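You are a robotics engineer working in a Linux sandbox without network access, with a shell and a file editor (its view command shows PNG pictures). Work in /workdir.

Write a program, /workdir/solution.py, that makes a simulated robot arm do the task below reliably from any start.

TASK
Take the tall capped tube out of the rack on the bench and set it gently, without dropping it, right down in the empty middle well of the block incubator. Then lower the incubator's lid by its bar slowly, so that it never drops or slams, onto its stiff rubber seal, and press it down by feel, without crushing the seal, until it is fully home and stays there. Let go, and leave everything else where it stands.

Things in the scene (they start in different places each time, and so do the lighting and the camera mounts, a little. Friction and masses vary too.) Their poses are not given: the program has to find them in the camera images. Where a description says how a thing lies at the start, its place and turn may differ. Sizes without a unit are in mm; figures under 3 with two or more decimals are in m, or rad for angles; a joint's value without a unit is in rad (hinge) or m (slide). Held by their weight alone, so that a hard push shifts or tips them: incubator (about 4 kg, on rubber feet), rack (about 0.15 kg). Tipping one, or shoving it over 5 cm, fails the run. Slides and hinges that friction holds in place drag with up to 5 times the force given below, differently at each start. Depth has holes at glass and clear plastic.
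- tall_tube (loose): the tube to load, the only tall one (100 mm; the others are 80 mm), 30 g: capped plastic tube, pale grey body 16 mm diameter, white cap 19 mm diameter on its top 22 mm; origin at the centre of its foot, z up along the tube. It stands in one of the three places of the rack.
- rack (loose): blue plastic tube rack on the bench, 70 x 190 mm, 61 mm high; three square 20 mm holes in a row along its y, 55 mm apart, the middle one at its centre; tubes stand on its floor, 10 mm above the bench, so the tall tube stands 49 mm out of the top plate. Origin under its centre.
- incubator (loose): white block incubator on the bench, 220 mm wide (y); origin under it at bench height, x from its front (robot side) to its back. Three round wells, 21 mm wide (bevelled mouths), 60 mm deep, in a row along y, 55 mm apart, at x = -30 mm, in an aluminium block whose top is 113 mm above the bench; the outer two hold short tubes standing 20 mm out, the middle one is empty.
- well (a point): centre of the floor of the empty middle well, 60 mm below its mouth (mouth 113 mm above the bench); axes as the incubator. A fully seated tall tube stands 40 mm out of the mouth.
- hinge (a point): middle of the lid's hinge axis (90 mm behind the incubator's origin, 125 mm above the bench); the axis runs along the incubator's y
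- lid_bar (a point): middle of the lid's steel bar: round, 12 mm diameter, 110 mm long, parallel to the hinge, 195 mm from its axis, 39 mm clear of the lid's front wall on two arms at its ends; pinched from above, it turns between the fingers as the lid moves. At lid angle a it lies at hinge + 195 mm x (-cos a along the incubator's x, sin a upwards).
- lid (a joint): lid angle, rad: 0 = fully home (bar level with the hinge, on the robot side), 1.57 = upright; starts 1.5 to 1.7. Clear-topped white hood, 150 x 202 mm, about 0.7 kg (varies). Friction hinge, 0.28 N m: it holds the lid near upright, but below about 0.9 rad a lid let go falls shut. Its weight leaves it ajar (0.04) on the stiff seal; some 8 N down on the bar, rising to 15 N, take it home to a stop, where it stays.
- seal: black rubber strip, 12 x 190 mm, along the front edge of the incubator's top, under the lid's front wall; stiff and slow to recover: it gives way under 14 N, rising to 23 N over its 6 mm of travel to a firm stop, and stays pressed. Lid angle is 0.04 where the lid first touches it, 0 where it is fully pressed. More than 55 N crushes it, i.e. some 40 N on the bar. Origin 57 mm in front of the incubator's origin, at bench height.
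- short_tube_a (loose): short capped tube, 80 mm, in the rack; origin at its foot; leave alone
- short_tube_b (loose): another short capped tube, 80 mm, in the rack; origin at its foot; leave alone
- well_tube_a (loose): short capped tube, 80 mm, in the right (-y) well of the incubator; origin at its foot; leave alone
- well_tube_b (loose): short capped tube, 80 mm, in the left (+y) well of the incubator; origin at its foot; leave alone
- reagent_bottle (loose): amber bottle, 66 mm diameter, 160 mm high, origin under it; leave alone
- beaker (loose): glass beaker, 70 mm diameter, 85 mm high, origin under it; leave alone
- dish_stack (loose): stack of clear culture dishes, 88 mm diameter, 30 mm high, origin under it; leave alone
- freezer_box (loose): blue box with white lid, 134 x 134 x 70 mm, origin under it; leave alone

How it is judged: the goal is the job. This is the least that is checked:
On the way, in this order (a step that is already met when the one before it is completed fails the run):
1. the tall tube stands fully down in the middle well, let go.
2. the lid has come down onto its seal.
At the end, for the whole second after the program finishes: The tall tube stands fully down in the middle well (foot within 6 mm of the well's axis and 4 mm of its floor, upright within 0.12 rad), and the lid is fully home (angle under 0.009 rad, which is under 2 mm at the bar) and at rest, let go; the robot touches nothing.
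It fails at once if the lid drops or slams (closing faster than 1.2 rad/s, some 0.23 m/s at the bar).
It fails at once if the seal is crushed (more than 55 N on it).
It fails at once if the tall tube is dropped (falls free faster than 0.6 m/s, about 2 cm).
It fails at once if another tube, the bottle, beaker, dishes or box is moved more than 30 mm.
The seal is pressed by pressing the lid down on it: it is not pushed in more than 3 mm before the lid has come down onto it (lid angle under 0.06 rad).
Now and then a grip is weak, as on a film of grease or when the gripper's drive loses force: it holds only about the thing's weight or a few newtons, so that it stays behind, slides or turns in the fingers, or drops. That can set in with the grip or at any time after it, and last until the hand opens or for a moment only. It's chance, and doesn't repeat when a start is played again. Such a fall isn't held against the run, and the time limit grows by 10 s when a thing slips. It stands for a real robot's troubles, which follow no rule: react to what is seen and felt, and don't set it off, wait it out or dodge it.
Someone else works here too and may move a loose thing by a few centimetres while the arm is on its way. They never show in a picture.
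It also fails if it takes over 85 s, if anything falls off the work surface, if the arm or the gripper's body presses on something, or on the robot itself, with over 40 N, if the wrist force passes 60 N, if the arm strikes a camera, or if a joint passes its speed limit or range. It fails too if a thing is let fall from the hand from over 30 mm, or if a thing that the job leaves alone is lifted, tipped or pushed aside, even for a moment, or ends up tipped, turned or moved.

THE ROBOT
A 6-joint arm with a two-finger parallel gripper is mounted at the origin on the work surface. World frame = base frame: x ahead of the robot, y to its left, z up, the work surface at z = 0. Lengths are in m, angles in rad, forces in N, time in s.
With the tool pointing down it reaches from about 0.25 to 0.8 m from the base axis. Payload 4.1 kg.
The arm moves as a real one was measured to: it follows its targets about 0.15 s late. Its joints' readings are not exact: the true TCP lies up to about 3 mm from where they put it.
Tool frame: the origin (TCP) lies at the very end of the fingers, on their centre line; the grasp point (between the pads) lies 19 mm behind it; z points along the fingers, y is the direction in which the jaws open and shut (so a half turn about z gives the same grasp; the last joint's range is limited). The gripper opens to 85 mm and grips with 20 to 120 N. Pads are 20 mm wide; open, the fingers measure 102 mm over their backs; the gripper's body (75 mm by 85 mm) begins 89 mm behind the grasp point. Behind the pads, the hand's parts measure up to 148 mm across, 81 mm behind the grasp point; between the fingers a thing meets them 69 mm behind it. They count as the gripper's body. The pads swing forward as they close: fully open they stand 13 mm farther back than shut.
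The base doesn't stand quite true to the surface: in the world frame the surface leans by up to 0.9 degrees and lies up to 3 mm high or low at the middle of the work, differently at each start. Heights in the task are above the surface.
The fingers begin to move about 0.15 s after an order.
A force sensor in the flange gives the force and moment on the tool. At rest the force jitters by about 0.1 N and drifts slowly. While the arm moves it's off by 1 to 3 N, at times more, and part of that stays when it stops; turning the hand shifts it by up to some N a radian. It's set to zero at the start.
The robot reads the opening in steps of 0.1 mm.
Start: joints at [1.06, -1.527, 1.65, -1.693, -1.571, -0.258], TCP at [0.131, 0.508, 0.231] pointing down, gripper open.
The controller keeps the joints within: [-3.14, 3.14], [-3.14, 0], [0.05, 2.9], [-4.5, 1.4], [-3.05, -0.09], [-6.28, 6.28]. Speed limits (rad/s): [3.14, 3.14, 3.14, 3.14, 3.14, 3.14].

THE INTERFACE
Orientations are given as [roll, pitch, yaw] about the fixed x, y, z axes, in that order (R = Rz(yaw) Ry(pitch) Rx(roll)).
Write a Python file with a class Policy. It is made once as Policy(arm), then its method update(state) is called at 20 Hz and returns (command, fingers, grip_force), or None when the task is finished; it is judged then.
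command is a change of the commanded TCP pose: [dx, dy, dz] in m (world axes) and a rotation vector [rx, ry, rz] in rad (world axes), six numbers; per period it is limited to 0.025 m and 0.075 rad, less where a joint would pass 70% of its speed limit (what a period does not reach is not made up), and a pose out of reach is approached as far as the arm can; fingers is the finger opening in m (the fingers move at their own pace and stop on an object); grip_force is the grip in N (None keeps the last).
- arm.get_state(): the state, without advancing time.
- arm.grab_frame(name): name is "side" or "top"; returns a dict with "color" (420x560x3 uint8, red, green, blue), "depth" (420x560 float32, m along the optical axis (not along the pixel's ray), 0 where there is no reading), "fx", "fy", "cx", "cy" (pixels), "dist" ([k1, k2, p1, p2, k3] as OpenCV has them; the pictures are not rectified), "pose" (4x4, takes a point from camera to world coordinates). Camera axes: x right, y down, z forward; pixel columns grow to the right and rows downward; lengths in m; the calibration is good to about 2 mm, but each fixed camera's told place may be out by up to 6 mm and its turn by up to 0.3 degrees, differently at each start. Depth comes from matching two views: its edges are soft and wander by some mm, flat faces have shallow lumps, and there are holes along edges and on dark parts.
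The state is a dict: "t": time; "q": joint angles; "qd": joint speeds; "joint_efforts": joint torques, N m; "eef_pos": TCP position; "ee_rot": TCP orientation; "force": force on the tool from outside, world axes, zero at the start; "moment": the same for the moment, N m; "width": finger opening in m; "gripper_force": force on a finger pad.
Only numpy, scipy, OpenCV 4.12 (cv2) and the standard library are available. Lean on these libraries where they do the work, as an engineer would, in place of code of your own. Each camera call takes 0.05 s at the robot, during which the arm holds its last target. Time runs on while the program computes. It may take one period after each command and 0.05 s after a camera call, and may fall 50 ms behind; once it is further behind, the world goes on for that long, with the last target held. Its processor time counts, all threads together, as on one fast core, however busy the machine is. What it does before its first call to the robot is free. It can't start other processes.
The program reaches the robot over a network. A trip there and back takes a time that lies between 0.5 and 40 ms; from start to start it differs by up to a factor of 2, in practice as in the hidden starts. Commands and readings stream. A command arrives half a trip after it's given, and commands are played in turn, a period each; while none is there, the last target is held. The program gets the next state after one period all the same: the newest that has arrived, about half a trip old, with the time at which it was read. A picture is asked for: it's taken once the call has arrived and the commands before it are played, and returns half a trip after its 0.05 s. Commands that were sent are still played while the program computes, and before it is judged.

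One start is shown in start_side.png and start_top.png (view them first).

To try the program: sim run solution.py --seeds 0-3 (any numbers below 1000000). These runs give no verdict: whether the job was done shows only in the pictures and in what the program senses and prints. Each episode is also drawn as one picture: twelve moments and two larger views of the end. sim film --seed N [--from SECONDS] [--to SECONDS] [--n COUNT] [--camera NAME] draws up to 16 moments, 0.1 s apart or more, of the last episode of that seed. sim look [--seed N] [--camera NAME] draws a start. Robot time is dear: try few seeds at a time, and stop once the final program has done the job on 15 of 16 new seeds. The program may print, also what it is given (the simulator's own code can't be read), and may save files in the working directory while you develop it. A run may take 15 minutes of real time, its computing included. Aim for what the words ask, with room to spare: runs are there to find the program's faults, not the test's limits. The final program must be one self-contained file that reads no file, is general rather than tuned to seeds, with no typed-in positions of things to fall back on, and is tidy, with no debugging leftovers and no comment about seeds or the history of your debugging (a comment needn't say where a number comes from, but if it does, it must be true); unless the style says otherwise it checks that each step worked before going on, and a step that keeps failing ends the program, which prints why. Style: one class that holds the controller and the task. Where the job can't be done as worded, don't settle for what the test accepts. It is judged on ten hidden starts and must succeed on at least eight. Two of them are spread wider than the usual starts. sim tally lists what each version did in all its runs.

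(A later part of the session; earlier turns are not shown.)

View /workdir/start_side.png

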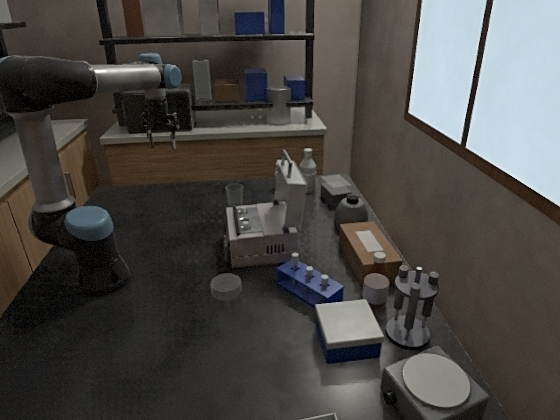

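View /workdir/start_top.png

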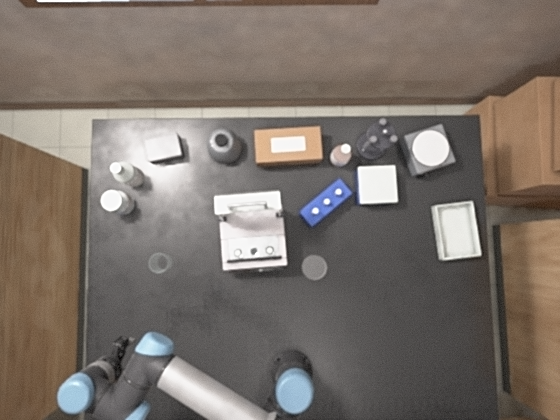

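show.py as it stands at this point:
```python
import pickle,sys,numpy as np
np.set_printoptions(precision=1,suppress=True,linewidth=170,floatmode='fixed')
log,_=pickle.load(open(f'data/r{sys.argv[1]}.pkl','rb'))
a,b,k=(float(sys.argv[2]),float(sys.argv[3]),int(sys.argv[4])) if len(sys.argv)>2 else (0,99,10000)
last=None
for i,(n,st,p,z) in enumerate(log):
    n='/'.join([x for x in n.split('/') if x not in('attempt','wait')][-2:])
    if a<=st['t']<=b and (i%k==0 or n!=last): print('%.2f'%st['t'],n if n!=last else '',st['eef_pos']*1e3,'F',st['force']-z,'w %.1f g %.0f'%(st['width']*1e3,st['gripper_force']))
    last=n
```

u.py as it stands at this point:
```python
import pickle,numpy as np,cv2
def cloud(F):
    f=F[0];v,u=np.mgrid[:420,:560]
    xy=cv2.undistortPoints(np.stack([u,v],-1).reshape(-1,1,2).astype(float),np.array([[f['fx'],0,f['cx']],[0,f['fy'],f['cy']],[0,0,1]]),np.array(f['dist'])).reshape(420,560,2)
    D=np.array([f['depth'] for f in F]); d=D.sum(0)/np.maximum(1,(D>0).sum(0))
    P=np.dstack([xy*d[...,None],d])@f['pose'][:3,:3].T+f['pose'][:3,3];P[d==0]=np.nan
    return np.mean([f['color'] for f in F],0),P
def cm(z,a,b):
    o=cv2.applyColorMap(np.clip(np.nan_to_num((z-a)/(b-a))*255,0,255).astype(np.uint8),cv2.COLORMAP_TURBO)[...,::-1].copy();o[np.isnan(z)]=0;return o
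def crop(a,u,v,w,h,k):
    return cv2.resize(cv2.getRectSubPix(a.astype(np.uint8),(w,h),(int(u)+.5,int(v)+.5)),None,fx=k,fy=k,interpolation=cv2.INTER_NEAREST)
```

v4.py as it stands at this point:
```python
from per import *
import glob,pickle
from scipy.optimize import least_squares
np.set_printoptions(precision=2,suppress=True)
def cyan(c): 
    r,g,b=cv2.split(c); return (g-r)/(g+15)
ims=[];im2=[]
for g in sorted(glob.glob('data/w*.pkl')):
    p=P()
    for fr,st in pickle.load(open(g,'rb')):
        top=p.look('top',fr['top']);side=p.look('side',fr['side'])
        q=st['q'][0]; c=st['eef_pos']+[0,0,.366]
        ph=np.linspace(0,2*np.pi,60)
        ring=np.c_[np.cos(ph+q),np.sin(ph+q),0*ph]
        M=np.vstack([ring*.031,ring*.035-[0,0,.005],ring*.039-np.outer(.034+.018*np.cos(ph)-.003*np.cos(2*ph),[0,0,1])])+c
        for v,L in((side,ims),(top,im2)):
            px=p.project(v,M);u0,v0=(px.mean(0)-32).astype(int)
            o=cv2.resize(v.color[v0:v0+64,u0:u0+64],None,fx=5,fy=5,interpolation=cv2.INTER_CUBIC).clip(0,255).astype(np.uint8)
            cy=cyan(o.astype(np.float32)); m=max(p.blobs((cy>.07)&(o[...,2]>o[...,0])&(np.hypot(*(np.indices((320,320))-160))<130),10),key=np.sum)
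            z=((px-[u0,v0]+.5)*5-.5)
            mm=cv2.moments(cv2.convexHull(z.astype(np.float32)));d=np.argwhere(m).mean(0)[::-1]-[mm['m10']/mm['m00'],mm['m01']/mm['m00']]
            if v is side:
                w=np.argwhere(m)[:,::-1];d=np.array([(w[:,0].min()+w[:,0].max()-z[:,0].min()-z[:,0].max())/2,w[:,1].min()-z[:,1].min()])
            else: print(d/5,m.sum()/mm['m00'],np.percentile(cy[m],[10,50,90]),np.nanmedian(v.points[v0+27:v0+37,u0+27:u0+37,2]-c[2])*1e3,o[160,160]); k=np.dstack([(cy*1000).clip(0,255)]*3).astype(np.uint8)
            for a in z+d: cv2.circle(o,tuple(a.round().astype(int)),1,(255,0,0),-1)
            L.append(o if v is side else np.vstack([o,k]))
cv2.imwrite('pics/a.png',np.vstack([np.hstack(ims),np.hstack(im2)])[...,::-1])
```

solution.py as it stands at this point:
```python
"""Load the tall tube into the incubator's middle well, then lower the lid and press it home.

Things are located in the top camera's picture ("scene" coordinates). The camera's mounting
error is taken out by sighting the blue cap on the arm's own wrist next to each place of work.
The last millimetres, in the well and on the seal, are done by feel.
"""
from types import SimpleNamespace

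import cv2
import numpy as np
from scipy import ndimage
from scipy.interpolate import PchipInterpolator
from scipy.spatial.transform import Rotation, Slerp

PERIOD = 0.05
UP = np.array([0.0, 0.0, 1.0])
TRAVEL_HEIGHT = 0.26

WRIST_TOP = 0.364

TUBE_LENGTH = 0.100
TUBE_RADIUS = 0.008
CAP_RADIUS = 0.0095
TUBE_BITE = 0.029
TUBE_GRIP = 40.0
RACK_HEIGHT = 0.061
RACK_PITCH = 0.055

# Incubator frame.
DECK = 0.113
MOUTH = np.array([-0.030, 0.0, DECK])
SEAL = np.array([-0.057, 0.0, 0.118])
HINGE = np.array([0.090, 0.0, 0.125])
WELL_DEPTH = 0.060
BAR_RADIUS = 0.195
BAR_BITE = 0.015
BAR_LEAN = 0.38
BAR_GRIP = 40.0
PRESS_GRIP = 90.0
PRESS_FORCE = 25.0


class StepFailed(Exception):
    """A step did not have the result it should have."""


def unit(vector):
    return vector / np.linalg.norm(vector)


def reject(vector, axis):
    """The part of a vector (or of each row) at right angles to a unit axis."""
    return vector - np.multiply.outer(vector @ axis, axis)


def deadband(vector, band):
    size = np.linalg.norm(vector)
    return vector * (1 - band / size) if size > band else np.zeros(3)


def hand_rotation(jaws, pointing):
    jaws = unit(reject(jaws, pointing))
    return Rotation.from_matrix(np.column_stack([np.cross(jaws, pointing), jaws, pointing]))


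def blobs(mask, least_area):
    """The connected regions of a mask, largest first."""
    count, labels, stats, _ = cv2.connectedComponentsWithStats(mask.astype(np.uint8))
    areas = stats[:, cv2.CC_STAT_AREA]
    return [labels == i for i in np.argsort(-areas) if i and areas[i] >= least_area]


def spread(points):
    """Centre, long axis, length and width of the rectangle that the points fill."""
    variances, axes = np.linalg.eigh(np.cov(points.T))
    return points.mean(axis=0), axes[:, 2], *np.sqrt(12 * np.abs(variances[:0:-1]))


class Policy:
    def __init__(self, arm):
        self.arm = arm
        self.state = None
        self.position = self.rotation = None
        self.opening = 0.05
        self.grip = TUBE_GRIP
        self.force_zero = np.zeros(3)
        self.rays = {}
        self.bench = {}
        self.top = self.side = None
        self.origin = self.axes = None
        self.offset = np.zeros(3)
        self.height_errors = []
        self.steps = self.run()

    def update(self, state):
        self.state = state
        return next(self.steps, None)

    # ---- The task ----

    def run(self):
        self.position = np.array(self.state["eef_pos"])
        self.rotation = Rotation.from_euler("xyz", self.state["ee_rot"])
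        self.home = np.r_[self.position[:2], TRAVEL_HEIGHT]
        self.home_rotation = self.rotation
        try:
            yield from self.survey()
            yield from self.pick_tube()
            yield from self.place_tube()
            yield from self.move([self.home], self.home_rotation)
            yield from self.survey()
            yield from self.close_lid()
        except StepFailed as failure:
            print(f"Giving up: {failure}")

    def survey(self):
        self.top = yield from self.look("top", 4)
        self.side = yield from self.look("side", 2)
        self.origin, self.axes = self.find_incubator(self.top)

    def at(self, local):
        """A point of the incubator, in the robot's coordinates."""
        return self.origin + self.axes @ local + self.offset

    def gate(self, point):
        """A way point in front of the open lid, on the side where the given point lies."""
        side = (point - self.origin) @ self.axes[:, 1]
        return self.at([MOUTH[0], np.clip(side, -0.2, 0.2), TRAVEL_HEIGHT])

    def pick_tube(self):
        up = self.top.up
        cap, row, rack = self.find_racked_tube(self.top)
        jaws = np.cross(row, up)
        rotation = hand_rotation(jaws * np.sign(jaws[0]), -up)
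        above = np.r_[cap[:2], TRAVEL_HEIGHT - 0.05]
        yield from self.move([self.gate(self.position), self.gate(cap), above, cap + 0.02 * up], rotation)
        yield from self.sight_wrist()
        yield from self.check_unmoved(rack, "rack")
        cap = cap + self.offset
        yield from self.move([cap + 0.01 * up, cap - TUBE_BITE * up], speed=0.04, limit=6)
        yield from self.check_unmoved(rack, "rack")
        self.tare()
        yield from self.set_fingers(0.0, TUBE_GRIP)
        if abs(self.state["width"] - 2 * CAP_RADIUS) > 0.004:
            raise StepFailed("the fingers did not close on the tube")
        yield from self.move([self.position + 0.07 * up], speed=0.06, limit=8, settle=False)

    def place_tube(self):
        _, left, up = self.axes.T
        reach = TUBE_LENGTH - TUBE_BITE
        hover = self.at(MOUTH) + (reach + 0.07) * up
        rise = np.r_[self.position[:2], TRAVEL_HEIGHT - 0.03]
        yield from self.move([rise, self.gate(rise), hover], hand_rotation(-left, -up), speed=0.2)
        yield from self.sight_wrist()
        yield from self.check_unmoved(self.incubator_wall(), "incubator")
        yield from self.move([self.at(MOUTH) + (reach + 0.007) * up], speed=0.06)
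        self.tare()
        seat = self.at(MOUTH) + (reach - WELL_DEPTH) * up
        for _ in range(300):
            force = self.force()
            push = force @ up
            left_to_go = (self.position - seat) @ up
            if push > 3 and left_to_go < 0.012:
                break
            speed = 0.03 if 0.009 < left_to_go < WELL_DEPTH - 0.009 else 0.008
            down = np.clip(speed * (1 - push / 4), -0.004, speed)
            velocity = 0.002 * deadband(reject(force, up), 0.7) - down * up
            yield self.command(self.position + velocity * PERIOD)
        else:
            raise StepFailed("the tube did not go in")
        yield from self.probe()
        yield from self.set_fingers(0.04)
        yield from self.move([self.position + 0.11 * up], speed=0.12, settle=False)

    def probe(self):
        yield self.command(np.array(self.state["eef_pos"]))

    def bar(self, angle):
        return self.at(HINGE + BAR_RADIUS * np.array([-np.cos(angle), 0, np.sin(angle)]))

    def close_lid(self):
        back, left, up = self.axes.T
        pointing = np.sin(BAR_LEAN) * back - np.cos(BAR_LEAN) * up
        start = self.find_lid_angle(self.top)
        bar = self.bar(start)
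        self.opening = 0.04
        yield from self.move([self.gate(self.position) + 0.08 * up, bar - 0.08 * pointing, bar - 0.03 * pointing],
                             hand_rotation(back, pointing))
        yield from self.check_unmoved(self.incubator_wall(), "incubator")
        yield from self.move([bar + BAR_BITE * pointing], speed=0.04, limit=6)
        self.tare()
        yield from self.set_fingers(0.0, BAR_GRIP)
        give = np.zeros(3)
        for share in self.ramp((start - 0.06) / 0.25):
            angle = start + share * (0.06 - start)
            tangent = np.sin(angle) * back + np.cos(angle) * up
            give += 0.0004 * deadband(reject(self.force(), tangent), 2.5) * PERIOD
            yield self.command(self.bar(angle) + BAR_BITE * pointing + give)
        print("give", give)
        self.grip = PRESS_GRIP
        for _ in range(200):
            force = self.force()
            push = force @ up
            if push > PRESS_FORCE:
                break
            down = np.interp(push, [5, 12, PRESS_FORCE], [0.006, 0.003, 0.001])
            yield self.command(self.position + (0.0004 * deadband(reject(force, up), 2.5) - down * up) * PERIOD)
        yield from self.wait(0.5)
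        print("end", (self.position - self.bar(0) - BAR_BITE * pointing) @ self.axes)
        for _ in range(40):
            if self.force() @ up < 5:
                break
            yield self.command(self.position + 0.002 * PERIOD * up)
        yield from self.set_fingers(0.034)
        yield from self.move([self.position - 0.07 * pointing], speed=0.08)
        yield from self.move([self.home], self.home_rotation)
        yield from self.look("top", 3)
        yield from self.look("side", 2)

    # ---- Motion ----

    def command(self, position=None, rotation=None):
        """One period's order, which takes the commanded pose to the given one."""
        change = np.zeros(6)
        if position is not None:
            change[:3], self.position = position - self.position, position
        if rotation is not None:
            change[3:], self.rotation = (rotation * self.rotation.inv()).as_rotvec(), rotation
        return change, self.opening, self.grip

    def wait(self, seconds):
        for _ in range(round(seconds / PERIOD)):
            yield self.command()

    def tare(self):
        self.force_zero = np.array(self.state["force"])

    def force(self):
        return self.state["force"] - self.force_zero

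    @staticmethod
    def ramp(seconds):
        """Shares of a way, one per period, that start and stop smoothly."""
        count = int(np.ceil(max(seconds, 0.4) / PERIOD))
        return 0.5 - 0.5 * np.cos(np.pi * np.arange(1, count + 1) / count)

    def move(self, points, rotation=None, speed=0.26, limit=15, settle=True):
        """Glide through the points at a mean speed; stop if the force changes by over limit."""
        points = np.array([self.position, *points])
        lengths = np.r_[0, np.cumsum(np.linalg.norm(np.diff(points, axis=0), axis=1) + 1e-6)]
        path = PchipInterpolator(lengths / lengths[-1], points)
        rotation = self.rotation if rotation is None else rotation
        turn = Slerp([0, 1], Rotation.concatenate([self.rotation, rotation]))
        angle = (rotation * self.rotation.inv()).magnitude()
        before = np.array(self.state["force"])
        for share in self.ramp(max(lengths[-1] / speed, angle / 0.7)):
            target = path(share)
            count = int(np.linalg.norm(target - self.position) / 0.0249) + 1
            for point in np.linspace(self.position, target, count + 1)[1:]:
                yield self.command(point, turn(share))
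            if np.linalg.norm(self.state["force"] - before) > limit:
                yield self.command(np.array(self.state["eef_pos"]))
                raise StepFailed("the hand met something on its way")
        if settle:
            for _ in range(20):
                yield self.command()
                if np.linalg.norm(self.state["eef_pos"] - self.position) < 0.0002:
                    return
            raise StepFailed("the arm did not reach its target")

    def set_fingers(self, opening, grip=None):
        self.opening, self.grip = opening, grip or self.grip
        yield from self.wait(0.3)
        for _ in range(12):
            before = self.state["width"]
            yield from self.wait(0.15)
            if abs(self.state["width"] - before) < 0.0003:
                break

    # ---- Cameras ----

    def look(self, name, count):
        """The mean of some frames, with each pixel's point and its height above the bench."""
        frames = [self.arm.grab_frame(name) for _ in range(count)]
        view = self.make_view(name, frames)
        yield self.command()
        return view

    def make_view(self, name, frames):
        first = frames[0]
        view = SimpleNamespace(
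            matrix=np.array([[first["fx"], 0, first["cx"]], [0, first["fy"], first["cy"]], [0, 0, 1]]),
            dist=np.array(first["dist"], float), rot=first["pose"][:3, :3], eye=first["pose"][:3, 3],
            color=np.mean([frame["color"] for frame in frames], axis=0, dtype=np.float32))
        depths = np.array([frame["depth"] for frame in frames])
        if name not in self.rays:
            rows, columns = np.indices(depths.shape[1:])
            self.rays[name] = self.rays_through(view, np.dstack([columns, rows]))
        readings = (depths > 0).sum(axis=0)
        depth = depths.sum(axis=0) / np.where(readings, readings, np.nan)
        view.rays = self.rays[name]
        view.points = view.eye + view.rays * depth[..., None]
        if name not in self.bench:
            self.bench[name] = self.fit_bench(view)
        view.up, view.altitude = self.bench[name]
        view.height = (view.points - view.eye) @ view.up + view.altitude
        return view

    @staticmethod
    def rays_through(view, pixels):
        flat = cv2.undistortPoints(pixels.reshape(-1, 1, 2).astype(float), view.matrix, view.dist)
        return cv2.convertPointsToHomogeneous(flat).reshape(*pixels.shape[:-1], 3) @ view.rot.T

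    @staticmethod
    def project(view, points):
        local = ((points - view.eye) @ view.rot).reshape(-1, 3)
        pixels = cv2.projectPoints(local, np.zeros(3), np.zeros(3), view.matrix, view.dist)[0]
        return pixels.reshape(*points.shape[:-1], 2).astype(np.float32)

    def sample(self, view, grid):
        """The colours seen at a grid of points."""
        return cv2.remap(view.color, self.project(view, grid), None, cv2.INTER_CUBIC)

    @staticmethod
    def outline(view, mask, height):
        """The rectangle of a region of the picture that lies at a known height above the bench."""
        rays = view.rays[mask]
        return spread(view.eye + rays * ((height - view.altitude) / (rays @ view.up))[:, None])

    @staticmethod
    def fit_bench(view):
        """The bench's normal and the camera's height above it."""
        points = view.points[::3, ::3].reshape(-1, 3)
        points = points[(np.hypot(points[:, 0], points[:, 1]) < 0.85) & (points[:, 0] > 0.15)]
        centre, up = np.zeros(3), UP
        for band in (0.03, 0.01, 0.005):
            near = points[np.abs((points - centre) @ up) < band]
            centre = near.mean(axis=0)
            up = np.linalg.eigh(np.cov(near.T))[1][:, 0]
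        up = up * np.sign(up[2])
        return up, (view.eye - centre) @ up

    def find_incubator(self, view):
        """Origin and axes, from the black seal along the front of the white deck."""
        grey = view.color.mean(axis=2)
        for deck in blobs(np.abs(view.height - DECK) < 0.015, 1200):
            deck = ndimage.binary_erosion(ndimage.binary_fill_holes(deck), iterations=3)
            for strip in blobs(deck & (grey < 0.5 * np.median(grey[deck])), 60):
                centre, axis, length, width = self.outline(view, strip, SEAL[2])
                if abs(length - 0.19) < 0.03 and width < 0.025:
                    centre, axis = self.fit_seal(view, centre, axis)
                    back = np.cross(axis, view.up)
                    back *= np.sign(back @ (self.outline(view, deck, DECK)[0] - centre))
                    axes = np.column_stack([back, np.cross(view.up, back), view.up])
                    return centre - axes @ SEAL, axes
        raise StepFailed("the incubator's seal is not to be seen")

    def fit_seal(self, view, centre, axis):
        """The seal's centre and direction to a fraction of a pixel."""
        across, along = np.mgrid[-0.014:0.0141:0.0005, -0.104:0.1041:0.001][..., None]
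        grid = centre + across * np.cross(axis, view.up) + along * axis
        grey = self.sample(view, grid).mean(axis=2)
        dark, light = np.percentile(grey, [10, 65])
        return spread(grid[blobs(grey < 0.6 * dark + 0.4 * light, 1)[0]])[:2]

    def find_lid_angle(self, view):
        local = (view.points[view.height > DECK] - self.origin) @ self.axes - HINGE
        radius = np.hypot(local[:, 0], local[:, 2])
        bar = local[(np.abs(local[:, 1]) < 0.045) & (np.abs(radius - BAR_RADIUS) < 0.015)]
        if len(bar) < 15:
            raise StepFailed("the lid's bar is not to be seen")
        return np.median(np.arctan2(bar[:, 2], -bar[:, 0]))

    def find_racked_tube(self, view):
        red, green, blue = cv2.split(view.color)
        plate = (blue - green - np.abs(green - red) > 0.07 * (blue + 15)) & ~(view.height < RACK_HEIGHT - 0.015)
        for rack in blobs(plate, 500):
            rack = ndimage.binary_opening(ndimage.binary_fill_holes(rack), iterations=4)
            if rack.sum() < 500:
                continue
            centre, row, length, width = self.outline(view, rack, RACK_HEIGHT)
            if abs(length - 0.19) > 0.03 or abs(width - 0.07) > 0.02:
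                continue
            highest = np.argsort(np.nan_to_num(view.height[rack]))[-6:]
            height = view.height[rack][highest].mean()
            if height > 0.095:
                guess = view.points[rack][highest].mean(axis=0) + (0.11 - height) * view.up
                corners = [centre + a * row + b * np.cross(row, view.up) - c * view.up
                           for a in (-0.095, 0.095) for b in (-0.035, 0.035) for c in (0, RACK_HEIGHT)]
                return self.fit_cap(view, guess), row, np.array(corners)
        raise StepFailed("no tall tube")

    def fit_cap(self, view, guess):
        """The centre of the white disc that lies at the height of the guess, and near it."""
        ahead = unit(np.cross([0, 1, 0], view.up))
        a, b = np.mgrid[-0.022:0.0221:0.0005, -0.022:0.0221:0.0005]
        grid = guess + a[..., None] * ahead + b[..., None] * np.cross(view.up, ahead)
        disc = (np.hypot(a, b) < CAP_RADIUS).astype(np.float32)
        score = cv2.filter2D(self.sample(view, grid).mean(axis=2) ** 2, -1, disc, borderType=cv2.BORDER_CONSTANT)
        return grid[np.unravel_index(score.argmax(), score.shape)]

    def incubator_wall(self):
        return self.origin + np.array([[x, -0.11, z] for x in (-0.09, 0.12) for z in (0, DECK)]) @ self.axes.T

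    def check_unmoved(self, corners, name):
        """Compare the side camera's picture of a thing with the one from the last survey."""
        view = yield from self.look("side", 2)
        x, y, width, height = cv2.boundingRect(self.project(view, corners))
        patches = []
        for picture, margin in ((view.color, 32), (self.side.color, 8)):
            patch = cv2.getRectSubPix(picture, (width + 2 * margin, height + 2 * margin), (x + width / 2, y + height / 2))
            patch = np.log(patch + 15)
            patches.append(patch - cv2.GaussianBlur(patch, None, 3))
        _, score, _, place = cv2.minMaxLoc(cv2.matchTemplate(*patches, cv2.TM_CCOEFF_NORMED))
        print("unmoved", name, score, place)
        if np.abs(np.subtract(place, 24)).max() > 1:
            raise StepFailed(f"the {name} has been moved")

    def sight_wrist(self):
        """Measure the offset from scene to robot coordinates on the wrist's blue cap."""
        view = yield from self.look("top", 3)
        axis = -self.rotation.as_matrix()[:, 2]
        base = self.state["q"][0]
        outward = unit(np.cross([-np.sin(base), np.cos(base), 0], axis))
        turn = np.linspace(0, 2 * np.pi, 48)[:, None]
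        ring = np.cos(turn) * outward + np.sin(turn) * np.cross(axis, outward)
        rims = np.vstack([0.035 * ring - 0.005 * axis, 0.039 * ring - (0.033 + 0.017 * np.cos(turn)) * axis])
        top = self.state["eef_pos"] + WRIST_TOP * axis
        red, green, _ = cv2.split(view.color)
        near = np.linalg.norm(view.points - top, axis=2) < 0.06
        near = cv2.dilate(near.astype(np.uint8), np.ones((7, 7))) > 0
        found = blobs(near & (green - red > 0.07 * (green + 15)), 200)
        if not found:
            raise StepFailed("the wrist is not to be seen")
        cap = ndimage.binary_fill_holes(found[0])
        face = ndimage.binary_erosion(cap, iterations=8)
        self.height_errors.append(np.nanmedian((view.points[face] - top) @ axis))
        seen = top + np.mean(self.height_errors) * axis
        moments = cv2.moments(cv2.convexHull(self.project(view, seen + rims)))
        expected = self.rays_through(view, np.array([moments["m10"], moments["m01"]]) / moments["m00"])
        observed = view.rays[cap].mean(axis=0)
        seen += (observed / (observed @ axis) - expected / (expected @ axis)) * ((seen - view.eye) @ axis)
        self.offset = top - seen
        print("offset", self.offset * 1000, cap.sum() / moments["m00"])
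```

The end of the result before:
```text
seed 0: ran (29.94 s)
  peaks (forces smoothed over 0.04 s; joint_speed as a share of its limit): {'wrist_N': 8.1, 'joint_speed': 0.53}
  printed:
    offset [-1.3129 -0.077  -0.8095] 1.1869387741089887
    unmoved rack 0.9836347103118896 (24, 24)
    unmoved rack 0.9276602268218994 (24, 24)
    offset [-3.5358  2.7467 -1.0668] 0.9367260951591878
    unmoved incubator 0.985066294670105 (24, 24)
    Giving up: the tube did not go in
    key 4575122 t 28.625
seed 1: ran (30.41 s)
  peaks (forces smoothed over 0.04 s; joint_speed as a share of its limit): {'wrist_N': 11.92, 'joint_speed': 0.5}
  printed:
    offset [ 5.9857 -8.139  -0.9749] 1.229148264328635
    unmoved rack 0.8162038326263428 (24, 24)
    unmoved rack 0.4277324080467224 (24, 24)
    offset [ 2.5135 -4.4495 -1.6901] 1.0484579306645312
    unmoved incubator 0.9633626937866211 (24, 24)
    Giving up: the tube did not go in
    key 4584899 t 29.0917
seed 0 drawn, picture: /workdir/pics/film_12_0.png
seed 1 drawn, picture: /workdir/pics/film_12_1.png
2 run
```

```bash
cd /workdir; python3 show.py 4575122 5 18 3;python3 show.py 4584899 7 18 4
```

View /workdir/pics/film_12_0.png

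```text
5.03  [ 519.0 -263.5  131.5] F [-2.5  0.1  0.1] w 50.0 g 0
5.08 sight_wrist/look [ 519.0 -263.5  131.4] F [-2.4  0.1  0.3] w 50.0 g 0
5.33 check_unmoved/look [ 519.0 -263.5  131.3] F [-2.6  0.0  0.5] w 50.0 g 0
5.52 pick_tube/move [ 519.0 -263.5  131.3] F [-2.7  0.0  0.4] w 50.0 g 0
5.67  [ 519.0 -263.5  131.2] F [-2.4  0.1  0.8] w 50.0 g 0
5.82  [ 518.7 -263.5  129.4] F [-2.2  0.3  0.6] w 50.0 g 0
5.97  [ 518.1 -263.5  124.6] F [-2.0 -0.1  1.2] w 50.0 g 0
6.12  [ 517.8 -263.5  117.4] F [-2.5  0.4  0.3] w 50.0 g 0
6.27  [ 517.7 -263.4  108.6] F [-2.9 -0.3  0.3] w 50.0 g 0
6.42  [ 517.7 -263.3   99.5] F [-3.1  0.3  0.0] w 50.0 g 0
6.57  [ 517.7 -263.2   91.4] F [-2.9 -0.4 -0.0] w 50.0 g 0
6.72  [ 517.7 -263.2   85.4] F [-2.3  0.0  0.4] w 50.0 g 0
6.87  [ 517.6 -263.1   82.3] F [-2.6  0.4  0.2] w 50.0 g 0
7.02 check_unmoved/look [ 517.7 -263.1   81.6] F [-2.7  0.3  0.4] w 50.0 g 0
7.20 pick_tube/set_fingers [ 517.7 -263.1   81.5] F [0.0 0.0 0.0] w 50.0 g 0
7.30  [ 517.7 -263.1   81.5] F [ 0.0 -0.1  0.1] w 50.0 g 0
7.45  [ 517.7 -263.1   81.5] F [ 0.2 -0.3  0.2] w 39.0 g 0
7.60  [ 517.7 -263.1   81.5] F [-0.8 -0.2  7.0] w 16.9 g 30
7.75  [ 517.8 -263.2   81.7] F [-0.2  0.0  2.1] w 16.2 g 42
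7.80 pick_tube/move [ 517.8 -263.2   81.7] F [0.0 0.1 2.2] w 16.2 g 42
7.90  [ 517.8 -263.2   81.7] F [-0.1  0.1  1.4] w 16.2 g 41
8.05  [ 517.6 -263.1   83.0] F [ 0.3  0.2 -1.1] w 16.2 g 41
8.20  [ 517.6 -263.1   88.7] F [-0.1 -0.2 -1.0] w 16.2 g 41
8.35  [ 517.7 -263.3   98.6] F [-0.3 -1.1 -0.6] w 16.2 g 41
8.50  [ 517.7 -263.4  111.1] F [ 0.4  0.0 -1.1] w 16.2 g 41
8.65  [ 517.7 -263.5  124.4] F [ 0.2 -1.4 -1.4] w 16.2 g 41
8.80  [ 517.8 -263.7  136.6] F [ 0.5 -0.2 -1.0] w 16.2 g 41
8.95  [ 517.8 -263.7  145.6] F [-0.8 -0.8 -0.8] w 16.2 g 41
9.00 place_tube/move [ 517.8 -263.8  147.7] F [-0.0 -0.7 -0.4] w 16.2 g 41
9.10  [ 517.8 -263.8  150.3] F [-0.2 -0.3 -1.0] w 16.2 g 41
9.25  [ 517.6 -263.7  154.3] F [ 0.2 -0.4 -1.2] w 16.2 g 41
9.40  [ 517.6 -263.7  165.9] F [-0.3 -0.6 -0.9] w 16.2 g 41
9.55  [ 517.8 -263.8  186.6] F [ 1.1 -0.2 -1.7] w 16.2 g 41
9.70  [ 517.9 -263.9  211.6] F [ 1.7 -0.1 -0.7] w 16.2 g 41
9.85  [ 517.2 -262.3  229.4] F [ 2.6 -1.1 -0.0] w 16.2 g 41
10.00  [ 511.3 -247.8  240.4] F [ 3.6 -1.0 -1.3] w 16.2 g 41
10.15  [ 499.1 -213.9  249.7] F [ 4.5 -0.8 -1.4] w 16.2 g 41
10.30  [ 483.6 -164.9  256.9] F [ 5.2 -2.8  0.3] w 16.2 g 41
10.45  [ 470.9 -111.5  261.1] F [ 5.1 -1.0 -1.1] w 16.2 g 41
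10.60  [465.9 -64.3 262.3] F [ 7.1 -3.7 -0.2] w 16.2 g 41
10.75  [465.9 -22.4 262.2] F [ 6.7 -5.4  0.5] w 16.2 g 41
10.90  [468.0  16.3 261.8] F [ 8.4 -5.5 -0.9] w 16.2 g 41
11.05  [471.7  50.8 261.2] F [ 9.1 -5.3 -0.5] w 16.2 g 41
11.20  [476.3  79.9 260.4] F [ 7.0 -5.4 -1.2] w 16.2 g 41
11.35  [481.1 102.7 259.4] F [ 7.4 -6.8 -0.4] w 16.2 g 41
11.50  [484.9 118.1 258.6] F [ 7.9 -7.2 -1.8] w 16.2 g 41
11.65  [486.9 125.6 258.2] F [ 8.1 -7.3 -0.1] w 16.2 g 41
11.80  [487.4 127.3 258.1] F [ 8.3 -7.6 -0.5] w 16.2 g 41
11.85 sight_wrist/look [487.5 127.5 258.1] F [ 8.0 -7.9 -0.6] w 16.2 g 41
12.09 check_unmoved/look [487.5 127.6 258.1] F [ 8.5 -7.7 -0.6] w 16.2 g 41
12.28 place_tube/move [487.5 127.6 258.1] F [ 8.3 -8.1 -0.9] w 16.2 g 41
12.43  [487.5 127.6 257.8] F [ 8.2 -7.5 -1.0] w 16.2 g 41
12.57  [487.4 127.8 254.8] F [ 8.2 -7.1  0.0] w 16.2 g 41
12.72  [487.2 128.2 247.2] F [ 8.0 -7.3  0.3] w 16.2 g 41
12.88  [486.8 128.8 235.9] F [ 7.7 -7.3 -0.0] w 16.2 g 41
13.03  [486.4 129.5 222.9] F [ 8.1 -8.2 -0.3] w 16.2 g 41
13.18  [485.9 130.2 210.5] F [ 7.9 -7.2 -0.1] w 16.2 g 41
13.32  [485.5 130.7 201.0] F [ 7.9 -7.8 -0.5] w 16.2 g 41
13.47  [485.3 130.9 196.1] F [ 7.5 -7.3 -0.4] w 16.2 g 41
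13.62 place_tube [485.3 131.0 195.0] F [0.0 0.0 0.0] w 16.2 g 41
13.78  [485.3 131.0 194.6] F [0.1 0.1 0.2] w 16.2 g 41
13.93  [485.3 131.0 193.7] F [ 0.1 -0.1  0.5] w 16.2 g 41
14.07  [485.3 131.0 192.6] F [0.1 0.4 0.2] w 16.2 g 41
14.22  [485.3 131.0 191.5] F [0.1 0.5 0.2] w 16.2 g 41
14.38  [485.3 131.0 190.4] F [0.0 0.0 0.4] w 16.2 g 41
14.53  [485.3 131.0 189.3] F [0.0 0.0 0.5] w 16.2 g 41
14.68  [485.3 131.1 188.1] F [ 0.2  0.1 -0.2] w 16.2 g 41
14.82  [485.6 131.0 187.4] F [-0.3 -0.3  7.7] w 16.2 g 42
14.97  [485.7 131.0 187.3] F [-0.3 -0.4  7.8] w 16.2 g 42
15.12  [485.5 131.0 187.6] F [-0.4 -0.2  4.8] w 16.2 g 42
15.28  [485.4 131.1 187.8] F [ 0.0 -0.3  1.9] w 16.2 g 42
15.43  [485.4 131.1 187.8] F [ 0.1 -0.3  3.1] w 16.2 g 42
15.57  [485.5 131.1 187.5] F [-0.3 -0.7  6.1] w 16.2 g 42
15.72  [485.5 131.0 187.6] F [-0.1 -0.5  4.9] w 16.2 g 42
15.88  [485.4 131.0 187.8] F [-0.1 -0.2  2.7] w 16.2 g 42
16.02  [485.4 131.0 187.7] F [ 0.1 -0.4  3.4] w 16.2 g 42
16.18  [485.5 131.0 187.6] F [-0.3 -0.2  5.4] w 16.2 g 42
16.32  [485.5 131.0 187.6] F [-0.4 -0.2  4.7] w 16.2 g 42
16.48  [485.4 131.0 187.7] F [-0.2  0.2  2.9] w 16.2 g 42
16.62  [485.4 131.1 187.7] F [-0.1 -0.1  3.4] w 16.2 g 42
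16.77  [485.5 131.0 187.6] F [-0.2 -0.1  4.9] w 16.2 g 42
16.93  [485.5 131.0 187.6] F [-0.1 -0.2  4.4] w 16.2 g 42
17.07  [485.5 131.1 187.7] F [-0.3  0.2  3.4] w 16.2 g 42
17.23  [485.5 131.1 187.7] F [-0.1 -0.3  3.7] w 16.2 g 42
17.38  [485.5 131.0 187.6] F [-0.1 -0.3  4.5] w 16.2 g 42
17.52  [485.5 131.0 187.6] F [-0.3 -0.2  4.5] w 16.2 g 42
17.68  [485.5 131.0 187.7] F [-0.2 -0.3  3.5] w 16.2 g 42
17.82  [485.5 131.0 187.7] F [-0.0 -0.3  3.8] w 16.2 g 42
17.98  [485.5 131.0 187.6] F [-0.4 -0.1  4.5] w 16.2 g 42
7.06 check_unmoved/look [ 399.5 -216.5   84.5] F [1.0 0.7 0.3] w 50.0 g 0
7.24 pick_tube/set_fingers [ 399.5 -216.5   84.4] F [0.0 0.0 0.0] w 50.0 g 0
7.29  [ 399.5 -216.5   84.4] F [-0.0 -0.1  0.3] w 50.0 g 0
7.49  [ 399.5 -216.5   84.4] F [-0.1 -0.1 -0.0] w 39.0 g 0
7.69  [ 399.6 -216.7   84.6] F [-0.8  0.2  3.7] w 16.1 g 41
7.84 pick_tube/move [ 399.6 -216.7   84.7] F [-0.8  0.3  3.9] w 16.1 g 41
7.89  [ 399.6 -216.7   84.6] F [-0.6  0.1  3.9] w 16.1 g 41
8.09  [ 399.5 -216.5   86.0] F [-0.4 -0.0 -0.3] w 16.1 g 41
8.29  [ 399.6 -216.5   94.6] F [-0.9  0.1 -0.5] w 16.1 g 41
8.49  [ 399.8 -216.6  109.7] F [ 0.1  0.2 -1.4] w 16.1 g 41
8.69  [ 400.1 -216.8  127.4] F [-0.6 -0.1 -1.4] w 16.1 g 41
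8.89  [ 400.4 -216.8  142.9] F [-0.6 -0.5 -1.0] w 16.1 g 41
9.04 place_tube/move [ 400.5 -216.9  150.6] F [-0.2 -0.2 -1.1] w 16.1 g 41
9.09  [ 400.5 -216.9  152.2] F [-0.3 -0.3 -0.9] w 16.1 g 41
9.29  [ 400.4 -216.8  156.9] F [-0.4  1.0 -1.3] w 16.1 g 41
9.49  [ 400.4 -216.8  172.6] F [-0.7  0.4 -2.2] w 16.1 g 41
9.69  [ 400.6 -217.0  202.2] F [ 0.2 -0.0 -0.5] w 16.1 g 41
9.89  [ 400.9 -216.4  227.7] F [-0.9 -1.2 -0.5] w 16.1 g 41
10.09  [ 405.4 -202.6  239.5] F [-1.0 -1.8 -0.8] w 16.1 g 41
10.29  [ 418.5 -162.8  248.8] F [-0.3 -3.2 -0.2] w 16.1 g 41
10.49  [437.6 -99.0 256.2] F [-1.4 -2.7 -1.1] w 16.1 g 41
10.69  [456.5 -22.4 261.1] F [-3.0 -2.8 -0.5] w 15.5 g 45
10.89  [467.6  50.6 263.3] F [-3.5 -0.8 -0.8] w 15.5 g 45
11.09  [467.6 110.2 263.6] F [-4.8 -2.6 -0.0] w 15.5 g 45
11.29  [460.6 161.7 263.2] F [-4.5 -0.8 -0.3] w 15.5 g 45
11.49  [450.4 205.3 262.3] F [-4.7 -1.5 -1.1] w 15.5 g 45
11.69  [440.1 239.1 261.1] F [-5.8 -1.1 -1.2] w 15.5 g 45
11.89  [432.1 261.7 259.8] F [-5.5 -0.4  0.2] w 15.5 g 45
12.09  [428.3 272.0 259.1] F [-5.2 -1.1 -0.6] w 15.5 g 45
12.29 sight_wrist/look [427.6 273.6 259.0] F [-5.3 -1.2 -0.2] w 15.5 g 45
12.55 check_unmoved/look [427.6 273.7 259.0] F [-5.5 -1.3 -0.3] w 15.5 g 45
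12.74 place_tube/move [427.6 273.7 259.0] F [-5.6 -1.4 -0.1] w 15.5 g 45
12.84  [427.6 273.7 259.0] F [-5.3 -1.2 -0.3] w 15.5 g 45
13.04  [427.4 273.9 255.7] F [-5.7 -1.0  0.5] w 15.5 g 45
13.24  [426.7 274.6 244.6] F [-4.9 -0.7  0.2] w 15.5 g 45
13.44  [425.6 275.7 228.0] F [-6.2 -1.3 -0.4] w 15.5 g 45
13.64  [424.4 276.7 211.1] F [-5.4 -0.9 -0.6] w 15.5 g 45
13.84  [423.5 277.4 199.3] F [-5.6 -0.9 -1.0] w 15.5 g 45
14.04  [423.3 277.6 195.6] F [-5.5 -0.9  0.1] w 15.5 g 45
14.09 place_tube [423.3 277.7 195.5] F [0.0 0.0 0.0] w 15.5 g 45
14.24  [423.3 277.7 195.1] F [0.2 0.3 0.0] w 15.5 g 45
14.44  [423.3 277.7 193.8] F [-0.3  0.1 -0.8] w 15.5 g 45
14.64  [423.6 277.7 192.7] F [-0.4 -0.2  9.8] w 15.5 g 46
14.84  [423.7 277.8 192.7] F [-0.3 -0.5 10.3] w 15.5 g 46
15.04  [423.4 277.6 192.9] F [-0.0 -0.2  3.0] w 15.5 g 46
15.24  [423.3 277.6 192.9] F [ 0.2 -0.0  2.5] w 15.5 g 45
15.44  [423.5 277.7 192.8] F [-0.0 -0.7  8.3] w 15.5 g 46
15.64  [423.3 277.6 192.9] F [-0.3 -0.4  2.1] w 15.5 g 46
15.84  [423.3 277.6 192.9] F [-0.2 -0.5  4.0] w 15.5 g 46
16.04  [423.5 277.7 192.8] F [-0.7 -0.5  6.9] w 15.5 g 46
16.24  [423.3 277.6 192.9] F [-0.4 -0.1  1.6] w 15.5 g 46
16.44  [423.3 277.6 192.8] F [-0.2 -0.3  5.3] w 15.5 g 46
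16.64  [423.4 277.6 192.8] F [-0.0 -0.4  6.2] w 15.5 g 46
16.84  [423.2 277.6 193.0] F [-0.1 -0.1  0.5] w 15.5 g 45
17.04  [423.4 277.6 192.8] F [-0.5 -0.7  7.0] w 15.5 g 46
17.24  [423.4 277.6 192.8] F [-0.2 -0.2  5.4] w 15.5 g 46
17.44  [423.2 277.6 193.0] F [ 0.1 -0.0  1.3] w 15.5 g 45
17.64  [423.4 277.6 192.8] F [-0.2 -0.3  7.5] w 15.5 g 46
17.84  [423.3 277.6 192.9] F [-0.1  0.2  3.7] w 15.5 g 46
```

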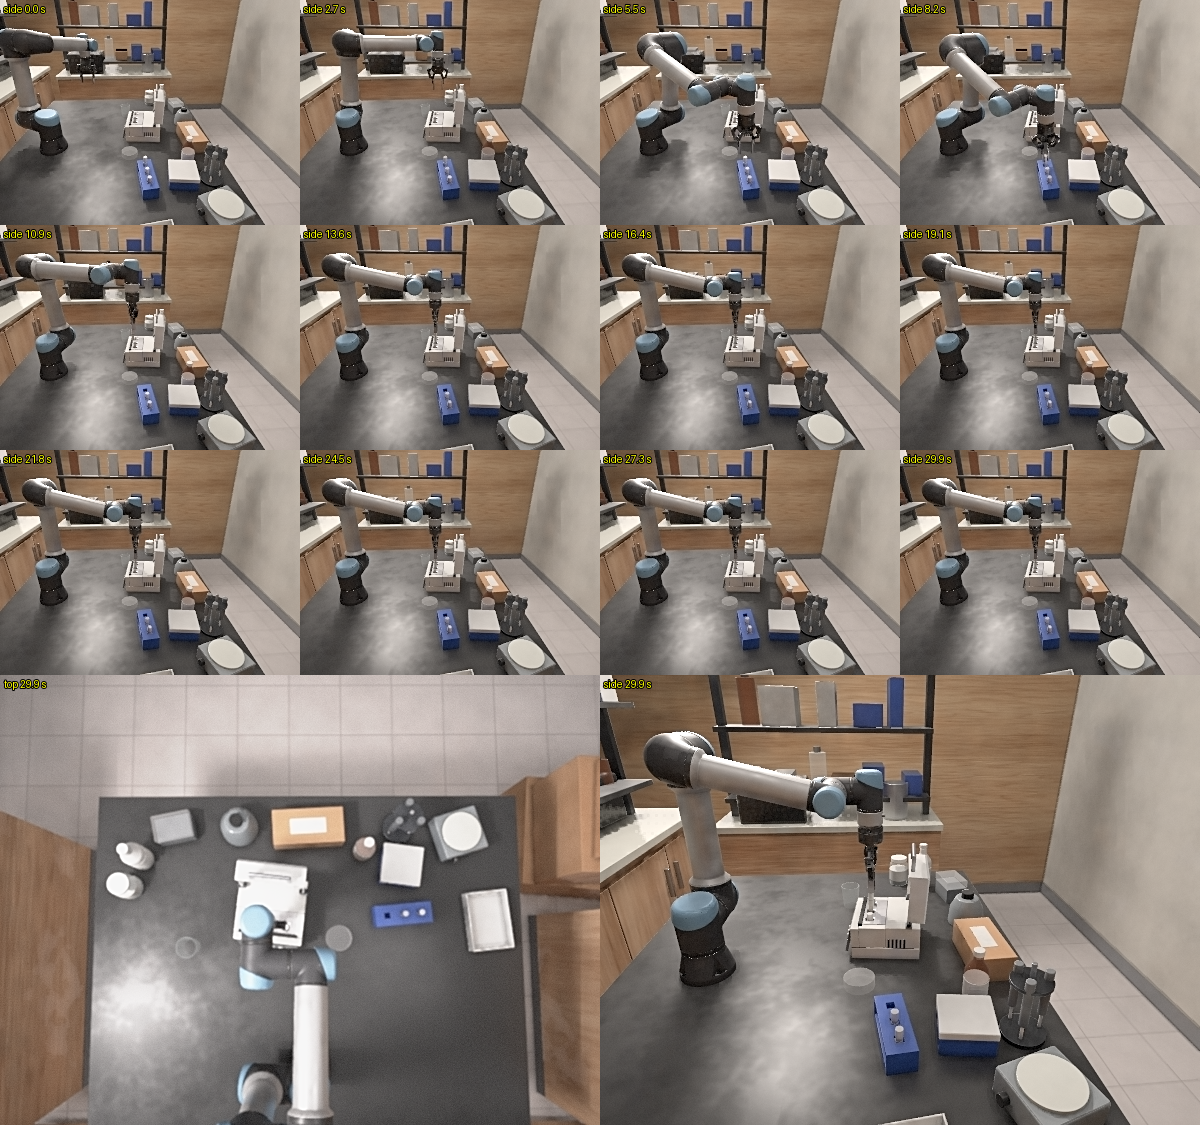

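```bash
cd /workdir; cat > v5.py <<'E'
from solution import *
from u import crop,cm
import pickle,sys
np.set_printoptions(precision=2,suppress=True)
rows=[]
for k in sys.argv[1:]:
    log,views=pickle.load(open(f'data/r{k}.pkl','rb'));p=Policy(None)
    V=[p.make_view(v[0],v[1]) for v in views]
    L=[l[1] for l in log if l[0]=='place_tube']
    F=np.array([np.r_[l['force'],l['moment']] for l in L]);d=F[30:60].mean(0)-F[:8].mean(0);print(d, 'contact x,y',(-d[4]-.28*d[0])/d[2]*1e3,(d[3]-.28*d[1])/d[2]*1e3)
    r=[]
    for i,dz,w,h in((2,.36,48,80),(5,.36,48,80),(3,0,48,80),(4,0,48,80),(6,-.07,48,80)):
        u,v=p.project(V[i],views[i][2]['eef_pos']+[0,0,dz]);r.append(crop(V[i].color,u,v,w,h,7))
    r.append(crop(cm(V[6].points[...,1]-views[6][2]['eef_pos'][1],-.05,.1),u,v,w,h,7))
    rows.append(np.hstack(r))
cv2.imwrite('pics/a.png',np.vstack(rows)[...,::-1])
E
python3 v5.py 4575122 4584899
```

View /workdir/pics/a.png

```text
[-0.1  -0.32  3.53 -0.04  0.11  0.  ] contact x,y -22.335688815740866 12.736367995481318
[-0.25 -0.45  4.21 -0.06  0.1  -0.  ] contact x,y -7.010367904364691 16.40372092214132
```

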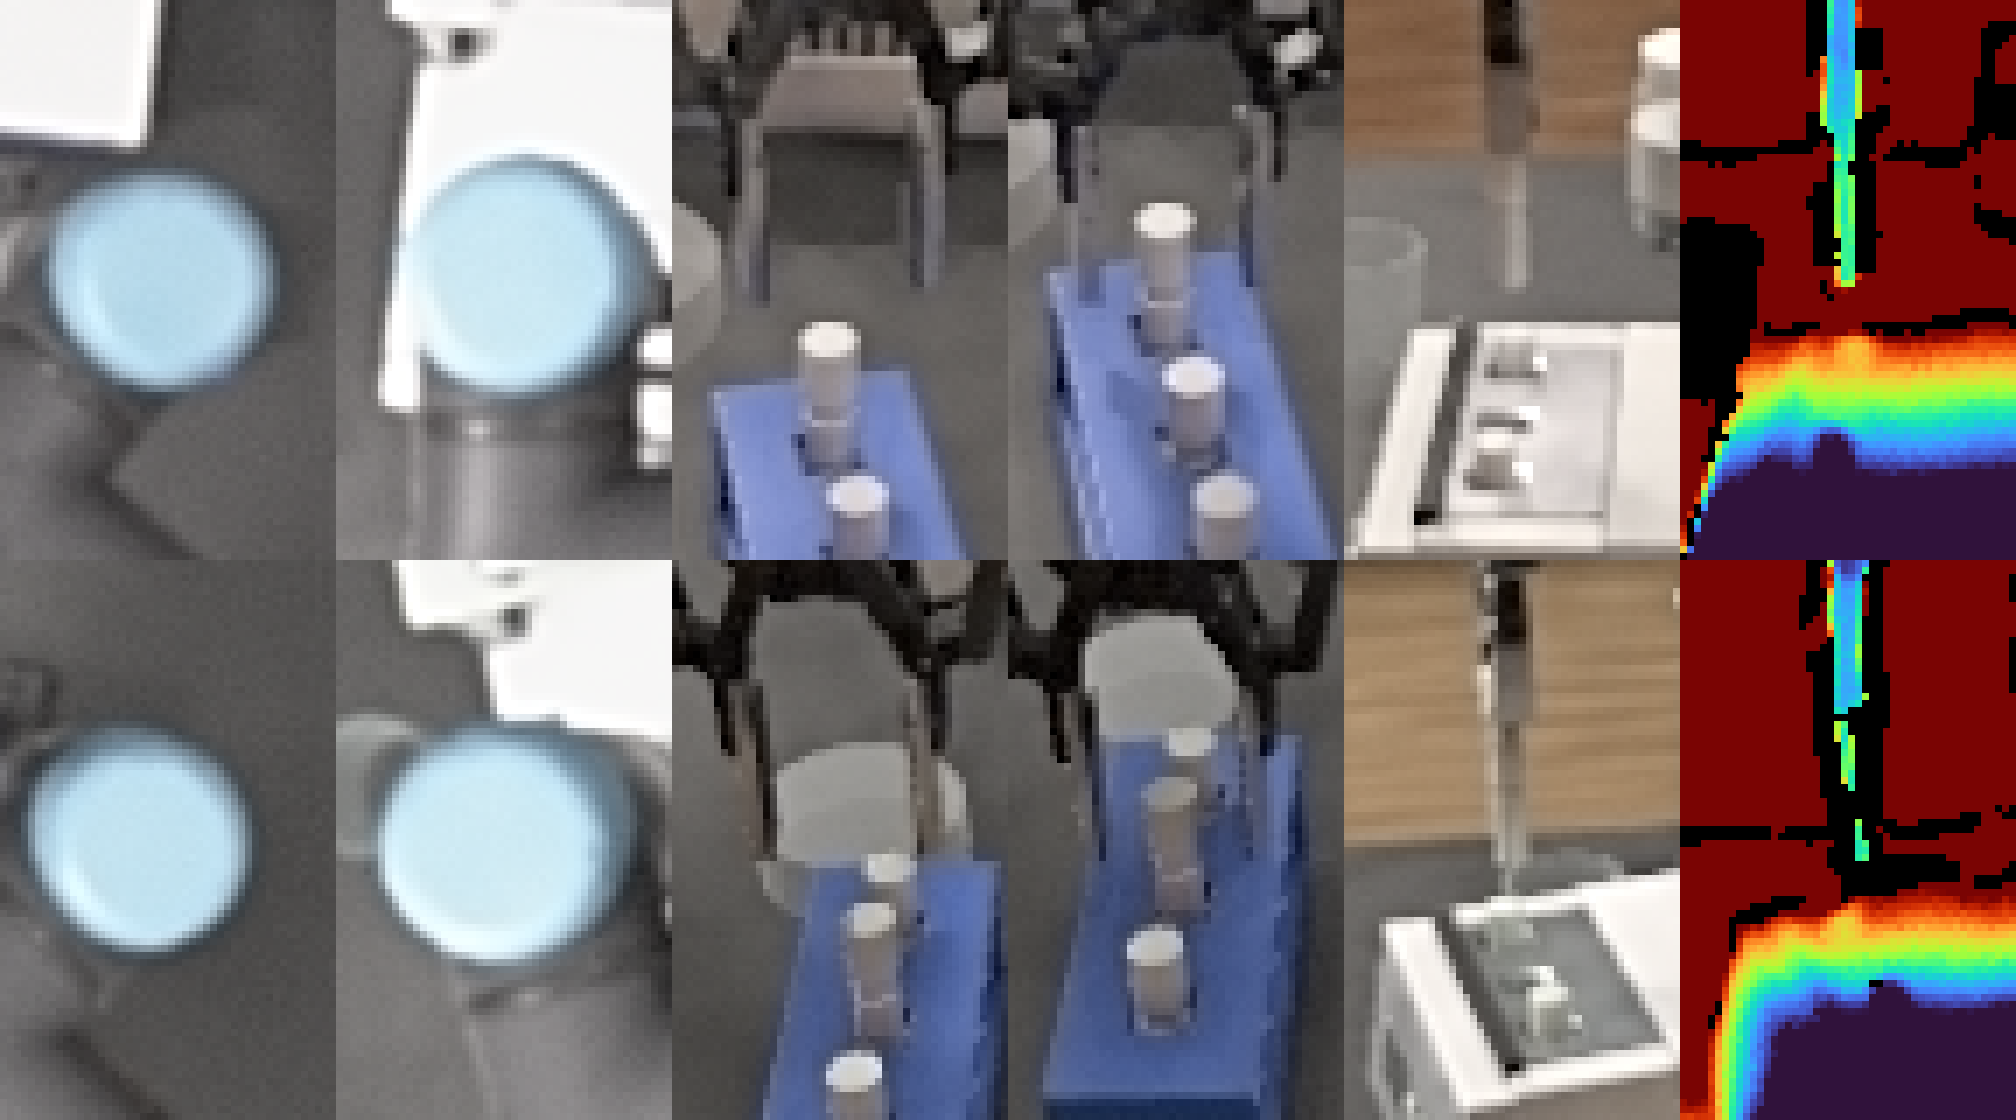

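```bash
cd /workdir; cat > ed1.py <<'E'
s=open('solution.py').read()
s=s.replace("from scipy.spatial","from scipy.optimize import least_squares\nfrom scipy.spatial")
a=s.index("        moments = cv2.moments(cv2.convexHull")
s=s[:a]+'''        hull = cv2.convexHull(self.project(view, seen + rims))[:, 0]
        centre = hull.mean(axis=0)
        shift = self.fit_outline(view, hull, np.argwhere(cap).mean(axis=0)[::-1] - centre)
        expected, observed = self.rays_through(view, np.array([centre, centre + shift]))
        seen += (observed / (observed @ axis) - expected / (expected @ axis)) * ((seen - view.eye) @ axis)
        self.offset = top - seen
        print("offset", self.offset * 1000)

    @staticmethod
    def fit_outline(view, hull, shift):
        """The pixel shift that lays an outline where the blue tint falls to half its value."""
        tint = view.color @ np.float32([-1, 1, 0])
        tangents = np.roll(hull, -1, axis=0) - np.roll(hull, 1, axis=0)
        normals = tangents[:, ::-1] * [1, -1] / np.linalg.norm(tangents, axis=1)[:, None]
        steps = np.arange(-2.0, 3.0, 0.1)
        for _ in range(4):
            grid = (hull + shift)[:, None] + steps[:, None] * normals[:, None]
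            profiles = cv2.remap(tint, grid.astype(np.float32), None, cv2.INTER_LINEAR)
            edges = steps[0] + 0.1 * (profiles > profiles[:, :1] / 2).sum(axis=1)
            fit = least_squares(lambda x: normals @ x[:2] + x[2] - edges, np.zeros(3), loss="cauchy", f_scale=0.4)
            shift = shift + fit.x[:2]
        print("  outline", fit.x, np.std(fit.fun))
        return shift
'''
a=s.index("        self.tare()\n        seat =");b=s.index("        yield from self.probe()")
s=s[:a]+'''        self.tare()
        seat = self.at(MOUTH) + (reach - WELL_DEPTH) * up
        for spot in SEARCH:
            if np.any(spot):
                print("search", spot)
                lifted = self.state["eef_pos"] + 0.0025 * up
                yield from self.move([lifted, lifted + reject(seat + self.axes @ spot - lifted, up)], speed=0.02, settle=False)
                yield from self.wait(0.1)
            yield from self.lower_by_feel(seat)
            if (self.position - seat) @ up < 0.02:
                break
        else:
            raise StepFailed("the tube did not go in")
'''+s[b:]
s=s.replace('''    def probe(self):''','''    def lower_by_feel(self, seat):
        up = self.axes[:, 2]
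        heights = []
        while len(heights) < 8 or heights[-8] - heights[-1] > 0.0004:
            force = self.force()
            push = force @ up
            height = (self.state["eef_pos"] - seat) @ up
            heights = heights + [height] if push > 1.5 else []
            speed = 0.03 if 0.012 < height < WELL_DEPTH - 0.008 else 0.007
            down = np.interp(push, [1, 2, 5, 12], [speed, 0.003, 0, -0.003])
            velocity = 0.002 * deadband(reject(force, up), 0.7) - down * up
            yield self.command(self.position + velocity * PERIOD)

    def probe(self):''')
s=s.replace('''

class StepFailed''','''SEARCH = [radius * np.array([np.cos(turn), np.sin(turn), 0.0])
          for radius, count in ((0.0, 1), (0.0045, 6), (0.009, 12))
          for turn in np.arange(count) * 2 * np.pi / count]


class StepFailed''').replace("limit=15","limit=25")
open('solution.py','w').write(s)
E
python3 ed1.py; cat solution.py tail.py probe.py > dev.py; sim run dev.py --seeds 0-2
```

```text
seed 0: ran (64.04 s)
  peaks (forces smoothed over 0.04 s; joint_speed as a share of its limit): {'wrist_N': 28.72, 'joint_speed': 0.53}
  printed:
      outline [-0.0128 -0.0041  0.3277] 0.11736329403886796
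    offset [-1.4264 -0.3025 -0.8116]
    unmoved rack 0.9836347103118896 (24, 24)
    unmoved rack 0.9291156530380249 (24, 24)
      outline [-0.0609 -0.0031 -0.0003] 0.24331571584205913
    offset [-3.4943 -0.4196 -1.1009]
    unmoved incubator 0.9850716590881348 (24, 24)
    seat err [  0.4303   0.0714 -10.0061]
    gap 0.016680819637158537
    gap 0.006640341620385752
    TRUE [ 0.4026  0.7704 45.9744] [0.4858 0.1288 0.1628]
    unmoved incubator 0.9863123297691345 (24, 24)
    give [-0.0018 -0.0008  0.0024]
    end [-0.0038 -0.0014 -0.0031]
    key 4575122 t 62.725
seed 1: ran (65.42 s)
  peaks (forces smoothed over 0.04 s; joint_speed as a share of its limit): {'wrist_N': 27.68, 'joint_speed': 0.5}
  printed:
      outline [-0.0056 -0.0022  0.4408] 0.1384055756322509
    offset [ 5.9825 -8.4732 -0.9762]
    unmoved rack 0.8162038326263428 (24, 24)
    unmoved rack 0.4451483488082886 (24, 24)
      outline [-0.027   0.01    0.4654] 0.17348123656870096
    offset [ 4.7712 -6.3836 -1.8093]
    unmoved incubator 0.9631419777870178 (24, 24)
    search [0.0045 0.     0.    ]
    search [0.0023 0.0039 0.    ]
    search [-0.0022  0.0039  0.    ]
    search [-0.0045  0.      0.    ]
    search [-0.0023 -0.0039  0.    ]
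    search [ 0.0023 -0.0039  0.    ]
    seat err [ 2.6593 -3.9054 -0.9908]
    gap 0.006637318189865326
    gap 0.005846235512486472
    TRUE [ 2.6109 -5.0169 54.997 ] [0.4288 0.2715 0.1721]
    unmoved incubator 0.9682350754737854 (24, 24)
    give [-0.0016 -0.0009  0.0026]
    end [-0.004  -0.0012 -0.004 ]
    key 4584899 t 64.1
seed 2: ran (58.38 s, 0.05 s of it while the program computed)
  peaks (forces smoothed over 0.04 s; joint_speed as a share of its limit): {'wrist_N': 25.06, 'joint_speed': 0.46}
  printed:
      outline [0.0065 0.0013 0.2238] 0.18773544098485528
    offset [-5.1201  0.363   0.3077]
    unmoved rack 0.8299470543861389 (24, 24)
    unmoved rack 0.5870141386985779 (24, 24)
      outline [-0.0209 -0.0237 -0.101 ] 0.1838449048383677
    offset [-5.5063  0.5697 -0.3526]
    unmoved incubator 0.9922114014625549 (24, 24)
    seat err [0.2623 0.0384 0.6739]
    gap 0.006953221085332398
    gap 0.0052489884502554445
    TRUE [-0.5104 -0.3588 56.632 ] [0.5371 0.1451 0.1689]
    unmoved incubator 0.9485758543014526 (24, 24)
    give [-0.0017 -0.0001  0.0022]
    end [-0.0037 -0.0005 -0.0017]
    key 4470258 t 57.0167
seed 0 drawn, picture: /workdir/pics/film_15_0.png
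seed 1 drawn, picture: /workdir/pics/film_15_1.png
seed 2 drawn, picture: /workdir/pics/film_15_2.png
3 run
```

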